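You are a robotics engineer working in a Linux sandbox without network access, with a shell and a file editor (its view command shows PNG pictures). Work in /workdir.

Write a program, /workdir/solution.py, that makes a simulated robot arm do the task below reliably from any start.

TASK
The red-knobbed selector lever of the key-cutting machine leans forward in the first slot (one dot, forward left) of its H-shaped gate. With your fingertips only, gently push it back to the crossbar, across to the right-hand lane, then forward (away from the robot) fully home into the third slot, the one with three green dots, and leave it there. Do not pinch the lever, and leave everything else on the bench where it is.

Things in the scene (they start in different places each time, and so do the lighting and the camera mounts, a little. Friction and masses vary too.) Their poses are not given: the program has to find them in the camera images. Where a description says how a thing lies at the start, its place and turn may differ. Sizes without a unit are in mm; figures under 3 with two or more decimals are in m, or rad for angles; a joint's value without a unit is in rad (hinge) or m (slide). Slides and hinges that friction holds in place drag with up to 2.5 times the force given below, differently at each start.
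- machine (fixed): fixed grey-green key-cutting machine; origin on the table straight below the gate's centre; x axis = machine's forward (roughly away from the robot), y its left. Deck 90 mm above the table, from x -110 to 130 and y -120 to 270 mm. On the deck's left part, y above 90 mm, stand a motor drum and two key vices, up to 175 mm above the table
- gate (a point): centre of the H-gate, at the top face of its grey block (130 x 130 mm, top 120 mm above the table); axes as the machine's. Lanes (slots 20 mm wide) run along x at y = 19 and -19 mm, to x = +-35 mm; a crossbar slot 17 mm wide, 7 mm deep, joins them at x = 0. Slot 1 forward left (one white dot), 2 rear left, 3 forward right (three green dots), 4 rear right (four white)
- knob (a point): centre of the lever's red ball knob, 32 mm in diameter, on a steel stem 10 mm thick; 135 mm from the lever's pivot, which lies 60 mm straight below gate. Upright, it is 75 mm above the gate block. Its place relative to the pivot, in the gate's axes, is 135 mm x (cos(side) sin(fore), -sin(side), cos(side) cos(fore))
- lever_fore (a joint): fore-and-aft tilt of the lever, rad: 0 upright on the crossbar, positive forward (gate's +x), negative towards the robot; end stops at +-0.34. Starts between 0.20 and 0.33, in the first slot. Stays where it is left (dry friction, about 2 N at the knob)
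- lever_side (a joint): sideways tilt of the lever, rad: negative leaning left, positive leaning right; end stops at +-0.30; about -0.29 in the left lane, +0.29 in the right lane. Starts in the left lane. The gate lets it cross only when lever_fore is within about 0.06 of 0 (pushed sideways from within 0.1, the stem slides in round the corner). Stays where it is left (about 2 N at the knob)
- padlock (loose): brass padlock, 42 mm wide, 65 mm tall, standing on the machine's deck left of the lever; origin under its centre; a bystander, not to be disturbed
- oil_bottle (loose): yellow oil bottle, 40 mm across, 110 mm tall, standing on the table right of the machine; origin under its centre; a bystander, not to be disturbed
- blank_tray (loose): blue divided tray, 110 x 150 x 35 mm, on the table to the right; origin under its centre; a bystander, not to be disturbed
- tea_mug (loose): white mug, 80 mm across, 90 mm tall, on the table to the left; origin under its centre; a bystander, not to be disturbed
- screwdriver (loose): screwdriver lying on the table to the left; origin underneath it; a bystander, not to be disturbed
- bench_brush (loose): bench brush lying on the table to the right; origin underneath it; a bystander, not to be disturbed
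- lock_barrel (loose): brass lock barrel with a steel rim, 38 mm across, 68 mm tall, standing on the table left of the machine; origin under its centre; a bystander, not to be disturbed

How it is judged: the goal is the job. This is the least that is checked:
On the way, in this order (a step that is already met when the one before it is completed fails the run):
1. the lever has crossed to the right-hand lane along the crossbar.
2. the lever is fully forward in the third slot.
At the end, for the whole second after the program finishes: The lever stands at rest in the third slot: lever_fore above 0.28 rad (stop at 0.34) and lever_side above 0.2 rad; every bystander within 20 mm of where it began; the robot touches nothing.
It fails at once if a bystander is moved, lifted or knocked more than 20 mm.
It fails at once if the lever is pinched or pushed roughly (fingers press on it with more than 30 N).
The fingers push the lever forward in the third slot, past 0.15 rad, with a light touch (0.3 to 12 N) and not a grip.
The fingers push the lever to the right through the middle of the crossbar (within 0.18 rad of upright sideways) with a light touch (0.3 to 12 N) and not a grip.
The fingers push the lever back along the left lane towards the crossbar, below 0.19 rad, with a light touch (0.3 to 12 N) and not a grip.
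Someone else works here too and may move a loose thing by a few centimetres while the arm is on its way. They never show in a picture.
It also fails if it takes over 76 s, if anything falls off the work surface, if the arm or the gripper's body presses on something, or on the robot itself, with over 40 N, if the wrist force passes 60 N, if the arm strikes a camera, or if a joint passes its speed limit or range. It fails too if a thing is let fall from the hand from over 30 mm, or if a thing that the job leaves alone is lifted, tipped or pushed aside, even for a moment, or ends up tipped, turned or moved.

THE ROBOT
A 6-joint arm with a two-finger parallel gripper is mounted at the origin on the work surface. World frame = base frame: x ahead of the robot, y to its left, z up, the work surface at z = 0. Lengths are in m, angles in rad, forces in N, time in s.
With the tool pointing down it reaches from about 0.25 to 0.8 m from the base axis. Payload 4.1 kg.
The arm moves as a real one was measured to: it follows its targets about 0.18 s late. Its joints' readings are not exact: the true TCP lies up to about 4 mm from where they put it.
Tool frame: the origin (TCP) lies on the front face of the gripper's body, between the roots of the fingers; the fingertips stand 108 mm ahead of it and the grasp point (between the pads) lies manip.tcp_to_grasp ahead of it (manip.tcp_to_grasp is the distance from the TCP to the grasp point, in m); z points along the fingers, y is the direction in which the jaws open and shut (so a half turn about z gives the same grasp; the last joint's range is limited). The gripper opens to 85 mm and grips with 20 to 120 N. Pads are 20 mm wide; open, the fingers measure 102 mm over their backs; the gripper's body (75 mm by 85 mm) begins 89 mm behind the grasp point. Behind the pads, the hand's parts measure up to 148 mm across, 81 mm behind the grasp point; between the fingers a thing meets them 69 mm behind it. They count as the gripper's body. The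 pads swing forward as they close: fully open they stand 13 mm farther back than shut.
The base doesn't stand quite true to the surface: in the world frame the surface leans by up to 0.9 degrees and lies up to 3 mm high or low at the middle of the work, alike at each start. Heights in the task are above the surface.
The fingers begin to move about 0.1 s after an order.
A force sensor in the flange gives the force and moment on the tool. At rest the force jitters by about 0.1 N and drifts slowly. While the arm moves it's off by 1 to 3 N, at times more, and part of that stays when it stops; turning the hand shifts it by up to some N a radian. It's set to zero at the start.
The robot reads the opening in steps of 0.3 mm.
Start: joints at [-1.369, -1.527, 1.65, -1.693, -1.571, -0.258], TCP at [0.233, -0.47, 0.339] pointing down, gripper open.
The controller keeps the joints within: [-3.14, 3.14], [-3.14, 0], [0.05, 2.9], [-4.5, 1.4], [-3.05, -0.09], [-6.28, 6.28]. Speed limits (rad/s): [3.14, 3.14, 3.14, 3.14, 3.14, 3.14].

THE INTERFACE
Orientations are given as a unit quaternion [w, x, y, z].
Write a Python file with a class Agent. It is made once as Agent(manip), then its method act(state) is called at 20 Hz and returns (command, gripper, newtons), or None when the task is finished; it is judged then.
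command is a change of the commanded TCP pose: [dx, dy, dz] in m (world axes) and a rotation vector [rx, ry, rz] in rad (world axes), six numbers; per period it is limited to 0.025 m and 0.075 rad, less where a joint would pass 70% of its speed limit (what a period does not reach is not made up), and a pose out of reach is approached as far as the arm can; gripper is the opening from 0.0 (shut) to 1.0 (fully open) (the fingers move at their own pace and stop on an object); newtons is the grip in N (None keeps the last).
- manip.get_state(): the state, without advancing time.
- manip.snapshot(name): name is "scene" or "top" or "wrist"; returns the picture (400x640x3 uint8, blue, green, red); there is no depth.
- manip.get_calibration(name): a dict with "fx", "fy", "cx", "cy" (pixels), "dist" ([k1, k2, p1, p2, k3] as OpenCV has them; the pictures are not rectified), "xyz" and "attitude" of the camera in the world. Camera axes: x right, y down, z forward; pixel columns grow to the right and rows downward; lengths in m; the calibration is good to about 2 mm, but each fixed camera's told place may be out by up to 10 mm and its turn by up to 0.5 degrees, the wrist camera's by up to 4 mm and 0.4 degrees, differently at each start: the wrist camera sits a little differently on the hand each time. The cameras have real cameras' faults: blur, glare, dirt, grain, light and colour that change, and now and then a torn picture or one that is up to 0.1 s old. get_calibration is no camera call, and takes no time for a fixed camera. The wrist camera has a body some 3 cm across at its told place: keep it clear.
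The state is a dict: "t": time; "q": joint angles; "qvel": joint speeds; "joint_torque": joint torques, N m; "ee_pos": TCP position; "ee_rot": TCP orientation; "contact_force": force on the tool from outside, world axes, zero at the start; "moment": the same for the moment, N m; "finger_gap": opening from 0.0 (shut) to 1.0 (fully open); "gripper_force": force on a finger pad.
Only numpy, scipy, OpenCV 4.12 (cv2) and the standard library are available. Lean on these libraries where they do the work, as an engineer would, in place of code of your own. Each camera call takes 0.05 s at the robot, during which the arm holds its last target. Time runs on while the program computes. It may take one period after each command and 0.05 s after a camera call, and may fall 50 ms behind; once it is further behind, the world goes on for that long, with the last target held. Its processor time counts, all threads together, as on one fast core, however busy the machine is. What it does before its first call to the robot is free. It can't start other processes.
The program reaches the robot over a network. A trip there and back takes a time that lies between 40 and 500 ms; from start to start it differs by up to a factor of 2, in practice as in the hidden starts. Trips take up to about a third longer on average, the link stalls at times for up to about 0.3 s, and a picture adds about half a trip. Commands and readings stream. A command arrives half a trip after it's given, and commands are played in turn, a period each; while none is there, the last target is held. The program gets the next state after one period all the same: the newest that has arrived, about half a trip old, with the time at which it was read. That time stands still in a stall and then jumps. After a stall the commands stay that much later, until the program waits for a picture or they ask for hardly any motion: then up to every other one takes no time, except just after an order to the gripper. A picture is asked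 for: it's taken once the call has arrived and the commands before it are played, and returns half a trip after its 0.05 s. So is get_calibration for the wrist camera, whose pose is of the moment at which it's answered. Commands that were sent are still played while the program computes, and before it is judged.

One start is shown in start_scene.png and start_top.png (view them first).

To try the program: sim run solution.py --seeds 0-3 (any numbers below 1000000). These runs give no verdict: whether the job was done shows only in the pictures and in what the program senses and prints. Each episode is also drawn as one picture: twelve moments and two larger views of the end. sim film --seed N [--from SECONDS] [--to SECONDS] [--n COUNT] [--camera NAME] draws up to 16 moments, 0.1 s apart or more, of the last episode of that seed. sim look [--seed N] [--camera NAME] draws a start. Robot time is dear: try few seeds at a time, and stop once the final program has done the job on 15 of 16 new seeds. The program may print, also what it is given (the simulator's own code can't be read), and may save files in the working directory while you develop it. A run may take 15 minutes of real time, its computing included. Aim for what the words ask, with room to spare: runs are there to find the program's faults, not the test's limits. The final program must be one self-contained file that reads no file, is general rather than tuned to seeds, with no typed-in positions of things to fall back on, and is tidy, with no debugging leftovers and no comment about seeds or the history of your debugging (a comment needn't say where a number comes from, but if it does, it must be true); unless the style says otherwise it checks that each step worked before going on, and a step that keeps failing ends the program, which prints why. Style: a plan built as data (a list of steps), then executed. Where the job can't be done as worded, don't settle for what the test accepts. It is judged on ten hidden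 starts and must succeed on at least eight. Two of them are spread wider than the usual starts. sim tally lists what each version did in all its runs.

View /workdir/start_scene.png

View /workdir/start_top.png

```bash
cd /workdir; ls -la; sim --help; sim run --help; sim look --help; sim film --help; nproc
```

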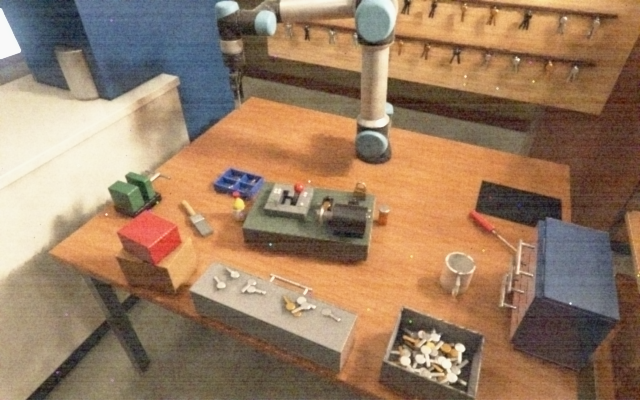

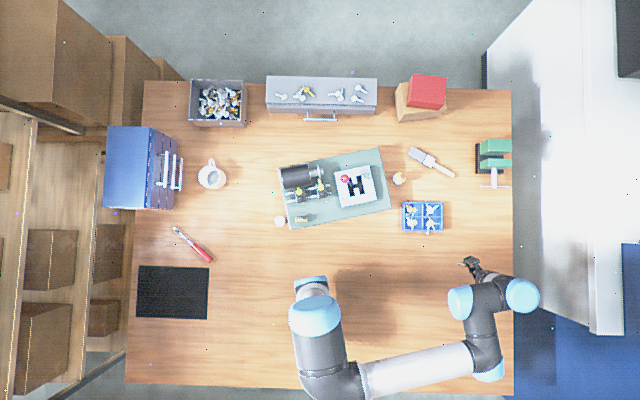

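```text
total 836
drwxr-xr-x  3 agent agent   4096 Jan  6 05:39 .
drwxr-xr-x 23 root  root    4096 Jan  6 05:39 ..
drwxr-xr-x  2 agent agent   4096 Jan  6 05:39 pics
-rw-r--r--  1 agent agent 420342 Jan  1  1970 start_scene.png
-rw-r--r--  1 agent agent 418365 Jan  1  1970 start_top.png
usage: sim [-h] {run,look,film,tally} ...

positional arguments:
  {run,look,film,tally}

options:
  -h, --help            show this help message and exit
usage: sim run [-h] [--seeds SEEDS] [--film] program

positional arguments:
  program

options:
  -h, --help     show this help message and exit
  --seeds SEEDS
  --film
usage: sim look [-h] [--seed SEED] [--camera CAMERA]

options:
  -h, --help       show this help message and exit
  --seed SEED
  --camera CAMERA
usage: sim film [-h] [--seed SEED] [--from START] [--to STOP] [--n N]
                [--camera CAMERA]

options:
  -h, --help       show this help message and exit
  --seed SEED
  --from START
  --to STOP
  --n N
  --camera CAMERA
4
```

```bash
cd /workdir; sim look --seed 1 --camera wrist; sim look --seed 1 --camera top; sim look --seed 2 --camera top; sim look --seed 3; ls pics; python3 -c "import cv2,scipy;print(cv2.__version__,scipy.__version__)"
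cat > probe0.py <<'E'
import numpy as np, cv2
class Agent:
    def __init__(s,m):
        s.m=m
        print(m.tcp_to_grasp, [a for a in dir(m) if not a.startswith('_')])
        print(m.get_state())
        for n in ('top','scene','wrist'):
            print(n,m.get_calibration(n), m.get_state()['t'])
    def act(s,st): return None
E
sim run probe0.py --seeds 0
```

```text
picture: /workdir/pics/look_1.png
picture: /workdir/pics/look_2.png
picture: /workdir/pics/look_3.png
picture: /workdir/pics/look_4.png
look_1.png
look_2.png
look_3.png
look_4.png
4.12.0 1.16.1
seed 0: ran (1.5 s)
  peaks (forces smoothed over 0.04 s; joint_speed as a share of its limit): {'wrist_N': 0.02, 'joint_speed': 0.0}
  printed:
    0.0889 ['IKError', 'get_calibration', 'get_state', 'snapshot', 'tcp_to_grasp']
    {'t': 0.0, 'q': array([-1.369116, -1.527108,  1.649628, -1.693188, -1.5708  , -0.258144]), 'qvel': array([ 0.0005643 , -0.00042879, -0.00109124, -0.00089024, -0.00065987,
           -0.00027292]), 'joint_torque': array([-2.53580066e-01, -2.48370375e+01, -2.29645767e+01, -2.53590943e+00,
           -1.37422711e-02,  6.95320387e-03]), 'ee_pos': array([ 0.23296309, -0.47046687,  0.33884787]), 'ee_rot': array([-4.53715150e-05,  8.49644244e-01, -5.27356288e-01, -4.54063906e-05]), 'contact_force': array([0., 0., 0.]), 'moment': array([-4.22393036e-05, -5.94320496e-04,  3.59510649e-04]), 'gripper_force': 0.0, 'finger_gap': 0.9982201405152225}
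    top {'fx': 366.35, 'fy': 366.46, 'cx': 321.98, 'cy': 193.03, 'dist': array([-0.0326 ,  0.03686, -0.00016, -0.00024, -0.01284]), 'xyz': array([ 0.36500091, -0.01067479,  1.41160898]), 'attitude': array([ 0.03854211, -0.70244314,  0.70980141, -0.03563844])} 0.0
    scene {'fx': 406.7777777777778, 'fy': 406.7777777777778, 'cx': 321.94444444444446, 'cy': 197.94444444444443, 'dist': array([0.0044, 0.    , 0.    , 0.    , 0.    ]), 'xyz': array([1.39450044, 0.36715366, 0.99505404]), 'attitude': array([-0.23405235,  0.50824009,  0.75773374, -0.3357843 ])} 0.0
    wrist {'fx': 360.3333333333333, 'fy': 360.1666666666667, 'cx': 320.3333333333333, 'cy': 199.83333333333334, 'dist': array([-0.028 ,  0.0185,  0.    ,  0.    ,  0.    ]), 'xyz': array([ 0.25023637, -0.53759016,  0.41921092]), 'attitude': array([-0.02622564, -0.22642401,  0.96744556,  0.10997034])} 0.1083
1 run
```

View /workdir/pics/look_1.png

View /workdir/pics/look_2.png

View /workdir/pics/look_3.png

View /workdir/pics/look_4.png

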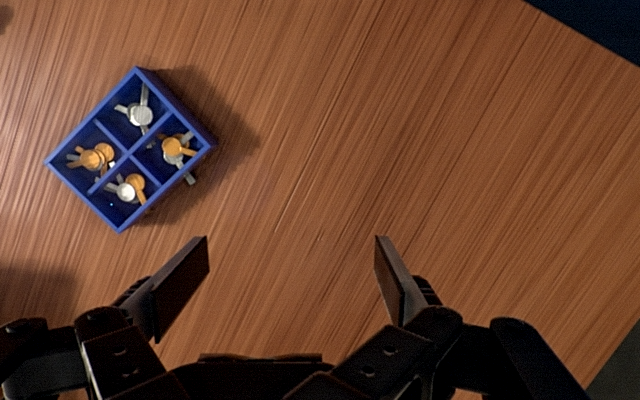

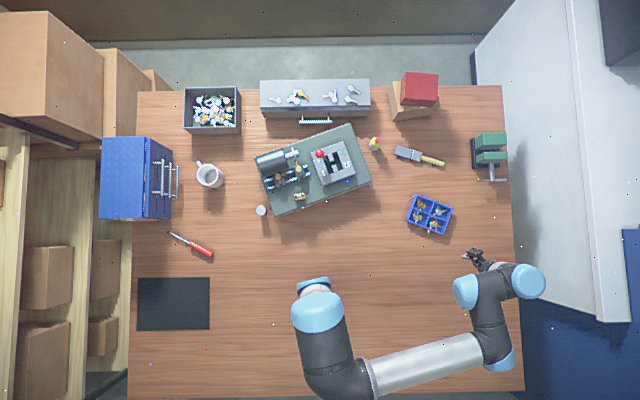

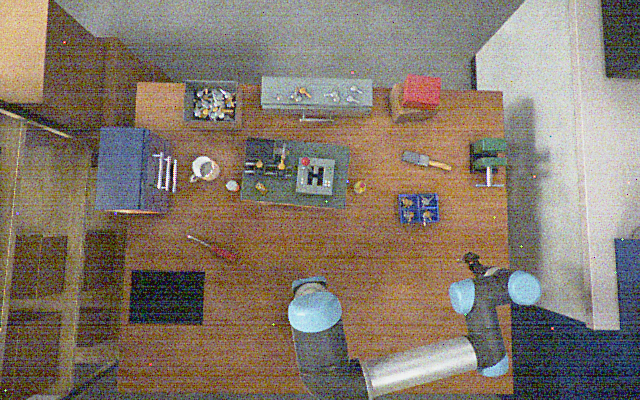

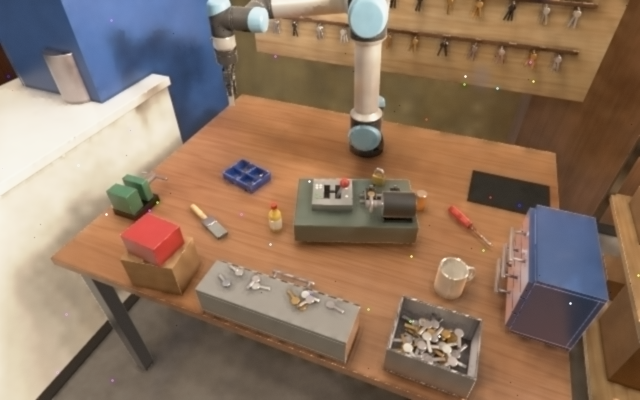

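```bash
cd /workdir; mkdir -p data; cat > probe1.py <<'E'
import numpy as np, cv2, pickle, time
from scipy.spatial.transform import Rotation as Rot
def R_of(q): return Rot.from_quat([q[1],q[2],q[3],q[0]])
def K(c): return np.array([[c['fx'],0,c['cx']],[0,c['fy'],c['cy']],[0,0,1]])
def ray(c,uv):
    p=cv2.undistortPoints(np.array([[uv]],float),K(c),c['dist'])[0,0]
    d=R_of(c['attitude']).apply([p[0],p[1],1]); return d/np.linalg.norm(d)
def blobs(im):
    f=cv2.GaussianBlur(im,(0,0),1).astype(np.float32)
    r=(f[...,2]-f[...,1])/(f[...,2]+20)-np.maximum(0,f[...,1]-f[...,0])/(f[...,2]+20)
    n,l,st,c=cv2.connectedComponentsWithStats((r>0.25).astype(np.uint8))
    return [c[i] for i in range(1,n) if 15<st[i,4]<250]
def down(yaw): return Rot.from_euler('z',yaw)*Rot.from_euler('x',np.pi)
class Agent:
    def __init__(s,m):
        s.m=m; s.st=m.get_state(); s.p=s.st['ee_pos'].copy(); s.R=R_of(s.st['ee_rot']); s.g=s.run(); s.log=[]
    def snap(s,n):
        t=s.m.get_state()['t']
        im=s.m.snapshot(n); c=s.m.get_calibration(n); st=s.m.get_state(); s.log.append((n,im,c,st)); print(n,round(t,2),round(st['t'],2), (st['ee_pos']-s.p).round(4), st['contact_force'].round(1));return im,c
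    def move(s,p,R,v=0.3):
        d=p-s.p; r=(R*s.R.inv()).as_rotvec()
        n=int(max(np.linalg.norm(d)/v,np.linalg.norm(r)/1.2)*1.57*20)+2
        u=np.diff((1-np.cos(np.linspace(0,np.pi,n+1)))/2)
        for k in u: yield np.r_[d*k,r*k]
        s.p=p;s.R=R
        for _ in range(10): yield np.zeros(6)
    def run(s):
        a,ca=s.snap('top'); b,cb=s.snap('scene')
        best=None
        for u in blobs(a):
            for v in blobs(b):
                d1,d2=ray(ca,u),ray(cb,v)
                t=np.linalg.lstsq(np.c_[d1,-d2],cb['xyz']-ca['xyz'],rcond=None)[0]
                p1,p2=ca['xyz']+t[0]*d1,cb['xyz']+t[1]*d2
                e=np.linalg.norm(p1-p2)+abs(p1[2]-.185)
                if best is None or e<best[0]: best=(e,p1)
        print(best); k=best[1]
        if best[0]<0.06:
            for yaw,z,off in ((0,.40,(-.04,-.04)),(np.pi/2,.40,(-.04,-.04)),(np.pi/2,.33,(.035,0)),(0,.33,(-.04,.035)),(-np.pi/2,.33,(-.08,-.08))):
                yield from s.move(np.array([k[0]+off[0],k[1]+off[1],z]),down(yaw))
                s.snap('wrist')
        pickle.dump(s.log,open('data/p1_%d.pkl'%(time.time()*10),'wb'))
    def act(s,st):
        s.st=st
        c=next(s.g,None)
        return None if c is None else (c,0.0,20)
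E
sim run probe1.py --seeds 0-3; ls data pics
```

```text
seed 0: ran (17.12 s)
  peaks (forces smoothed over 0.04 s; joint_speed as a share of its limit): {'wrist_N': 1.09, 'joint_speed': 0.37}
  printed:
    top 0.0 0.23 [ 0. -0.  0.] [-0.   0.  -0.1]
    scene 0.23 0.56 [ 0. -0. -0.] [-0.2 -0.1  0. ]
    (np.float64(0.018549874413254272), array([ 0.55885994, -0.01232523,  0.19871231]))
    wrist 3.81 4.41 [ 0. -0.  0.] [-5.3 -2.  -0.1]
    wrist 7.06 7.61 [ 0. -0.  0.] [-4.4 -9.2 -0.2]
    wrist 8.76 9.31 [ 0. -0.  0.] [-4.5 -9.4  0.2]
    wrist 11.95 12.53 [ 0. -0.  0.] [-4.6 -2.  -0.3]
    wrist 15.18 15.72 [ 0. -0.  0.] [ 1.9 -0.7  0.1]
seed 1: ran (17.39 s)
  peaks (forces smoothed over 0.04 s; joint_speed as a share of its limit): {'wrist_N': 1.08, 'joint_speed': 0.37}
  printed:
    top 0.0 0.23 [-0. -0.  0.] [-0.  -0.1 -0.1]
    scene 0.23 0.53 [ 0. -0.  0.] [-0.1  0.2 -0.1]
    (np.float64(0.030858040441345706), array([0.62603391, 0.02052958, 0.17113884]))
    wrist 4.16 4.7 [ 0. -0.  0.] [ 0.8  3.3 -0.3]
    wrist 7.35 7.89 [-0.  0.  0.] [-3.1  5.7  0.1]
    wrist 9.05 9.59 [-0.  0.  0.] [-2.8  6.   0.3]
    wrist 12.24 12.79 [-0. -0. -0.] [1.7 3.5 0.3]
    wrist 15.43 15.99 [ 0.  0. -0.] [-1.1 -0.4 -0.2]
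seed 2: ran (16.42 s, 0.07 s of it while the program computed)
  peaks (forces smoothed over 0.04 s; joint_speed as a share of its limit): {'wrist_N': 1.09, 'joint_speed': 0.37}
  printed:
    top 0.0 0.24 [-0. -0.  0.] [ 0.1 -0.  -0. ]
    scene 0.24 0.46 [-0.  0.  0.] [ 0.  0. -0.]
    (np.float64(0.010987442241290645), array([0.60947286, 0.05724237, 0.18370346]))
    wrist 4.22 4.56 [-0. -0.  0.] [-0.1  0.7  0.3]
    wrist 7.21 7.56 [-0. -0.  0.] [-2.4  1.1  0.2]
    wrist 8.72 9.07 [-0.  0.  0.] [-1.9  0.9  0.2]
    wrist 11.71 12.06 [-0. -0.  0.] [ 0.4  0.8 -0.1]
    wrist 14.71 15.07 [-0. -0.  0.] [-0.2 -0.   0.1]
seed 3: ran (16.75 s)
  peaks (forces smoothed over 0.04 s; joint_speed as a share of its limit): {'wrist_N': 1.1, 'joint_speed': 0.37}
  printed:
    top 0.0 0.2 [ 0. -0.  0.] [ 0.  -0.1  0. ]
    scene 0.2 0.49 [-0.  0. -0.] [-0.  -0.1 -0.1]
    (np.float64(0.011255656742845026), array([0.48046692, 0.05623778, 0.17685041]))
    wrist 3.83 4.27 [-0.  0. -0.] [-1.2  0.1 -0.5]
    wrist 6.9 7.41 [-0. -0. -0.] [-2.  -1.5 -0.5]
    wrist 8.55 9.0 [-0. -0. -0.] [-1.8 -1.2 -0.5]
    wrist 11.66 12.08 [-0. -0. -0.] [-1.   0.  -0.6]
    wrist 14.74 15.38 [-0. -0.  0.] [-0.  -0.  -0.5]
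seed 0 drawn, picture: /workdir/pics/film_5_0.png
seed 1 drawn, picture: /workdir/pics/film_5_1.png
seed 2 drawn, picture: /workdir/pics/film_5_2.png
seed 3 drawn, picture: /workdir/pics/film_5_3.png
4 run
data:
p1_17992140770.pkl
p1_17992140773.pkl
p1_17992140774.pkl
p1_17992140779.pkl

pics:
film_5_0.png
film_5_1.png
film_5_2.png
film_5_3.png
look_1.png
look_2.png
look_3.png
look_4.png
```

```bash
cd /workdir; cat > show.py <<'E'
import pickle,glob,cv2,numpy as np
from scipy.spatial.transform import Rotation as Rot
def R_of(q): return Rot.from_quat([q[1],q[2],q[3],q[0]])
rows=[]
for f in sorted(glob.glob('data/p1_*')):
    L=pickle.load(open(f,'rb'))
    rows.append(np.hstack([L[i][1] for i in (2,4,5)]))
    for n,im,c,st in L[2:4]:
        R=R_of(st['ee_rot']); print(R.inv().apply(c['xyz']-st['ee_pos']).round(4),(R.inv()*R_of(c['attitude'])).as_matrix()[:,2].round(3), st['q'].round(2))
cv2.imwrite('v.png',np.vstack(rows))
E
python3 show.py
```

View /workdir/v.png

View /workdir/pics/film_5_0.png

```text
[ 0.0678  0.0143 -0.0803] [-0.225  0.001  0.974] [-0.21 -1.42  1.38 -1.53 -1.57 -0.21]
[ 0.0678  0.0143 -0.0803] [-0.225  0.001  0.974] [-0.21 -1.42  1.38 -1.53 -1.57 -1.78]
[ 0.0678  0.0143 -0.0804] [-0.225  0.001  0.974] [-0.27 -1.74  1.69 -1.52 -1.57 -0.27]
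[ 0.0678  0.0143 -0.0804] [-0.225  0.001  0.974] [-0.27 -1.74  1.69 -1.52 -1.57 -1.84]
[ 0.0678  0.0143 -0.0803] [-0.225  0.001  0.974] [-0.26 -1.38  1.33 -1.52 -1.57 -0.26]
[ 0.0678  0.0143 -0.0803] [-0.225  0.001  0.974] [-0.26 -1.38  1.33 -1.52 -1.57 -1.83]
[ 0.0678  0.0143 -0.0804] [-0.225  0.001  0.974] [-0.36 -1.54  1.51 -1.54 -1.57 -0.36]
[ 0.0678  0.0143 -0.0804] [-0.225  0.001  0.974] [-0.36 -1.54  1.51 -1.54 -1.57 -1.93]
```

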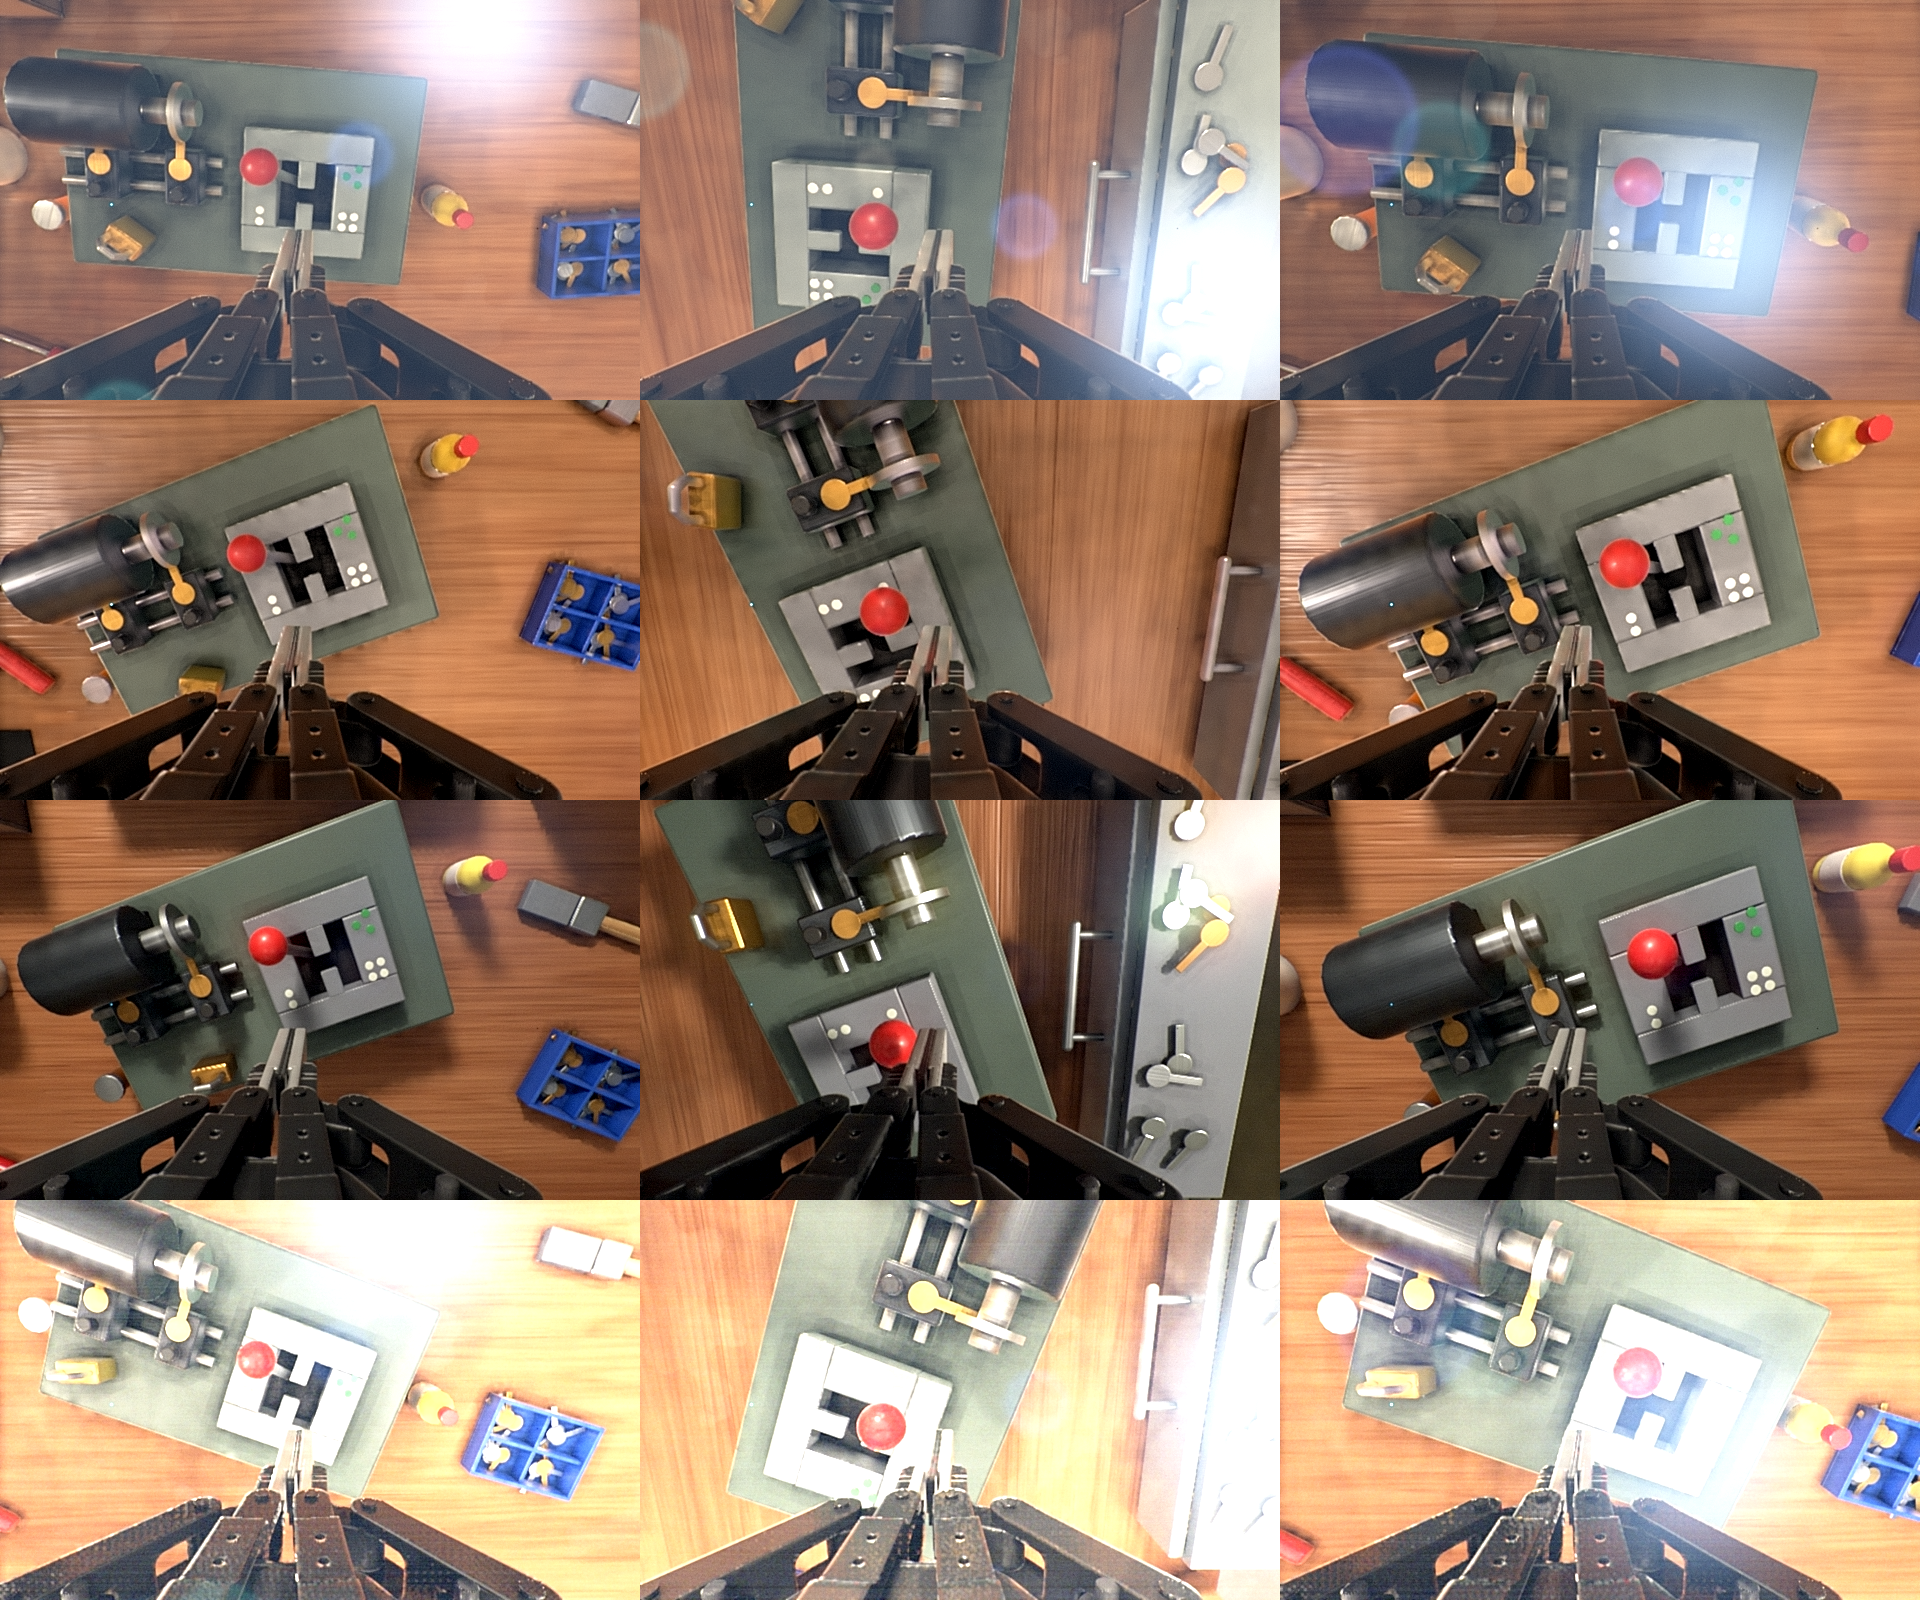

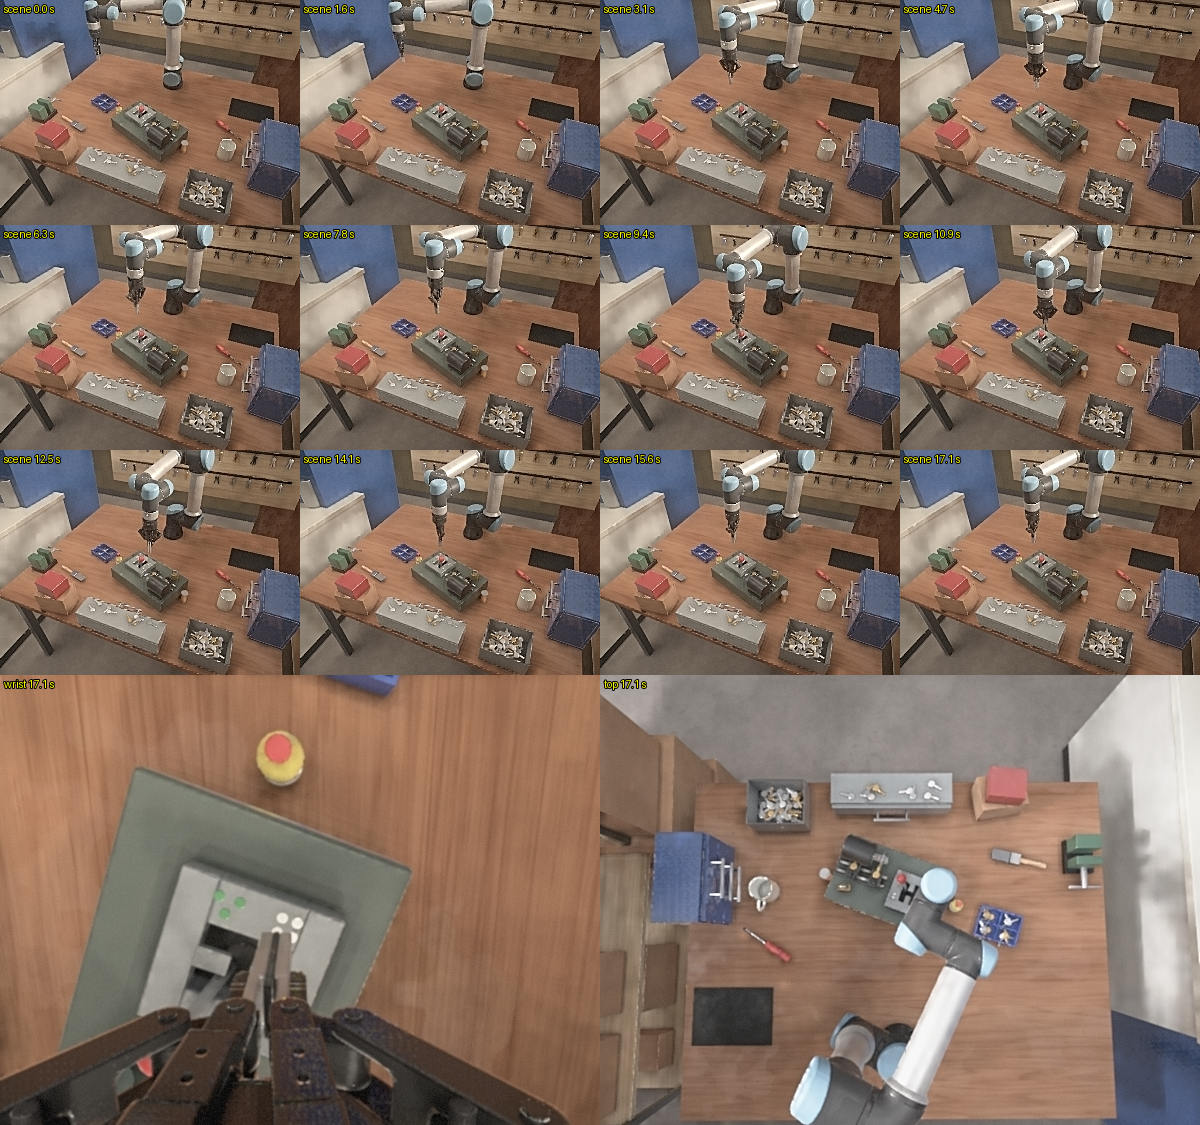

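```bash
cd /workdir; cat > rect.py <<'E'
import pickle,glob,cv2,numpy as np
from probe1 import *
rows=[];fing=[];fx=[]
for f in sorted(glob.glob('data/p1_*')):
    L=pickle.load(open(f,'rb')); r=[]
    n,im,c,st=L[2]
    d=ray(c,(310,185)); g=c['xyz']+d*(0.12-c['xyz'][2])/d[2]
    for i in (2,3,5):
        n,im,c,st=L[i]
        a=np.arange(-200,200)*.0005
        Y,X=np.meshgrid(-a,-a); P=np.stack([X+g[0],Y+g[1],0*X+.12],-1).reshape(-1,3)
        uv=cv2.projectPoints(R_of(c['attitude']).inv().apply(P-c['xyz']),np.zeros(3),np.zeros(3),K(c),c['dist'])[0].reshape(400,400,2).astype(np.float32)
        r.append(cv2.remap(im,uv,None,cv2.INTER_CUBIC))
    r.append(cv2.resize(L[6][1][200:333,230:363],(400,400),interpolation=cv2.INTER_CUBIC))
    rows.append(np.hstack(r))
cv2.imwrite('v.png',np.vstack(rows))
E
python3 rect.py
```

View /workdir/v.png

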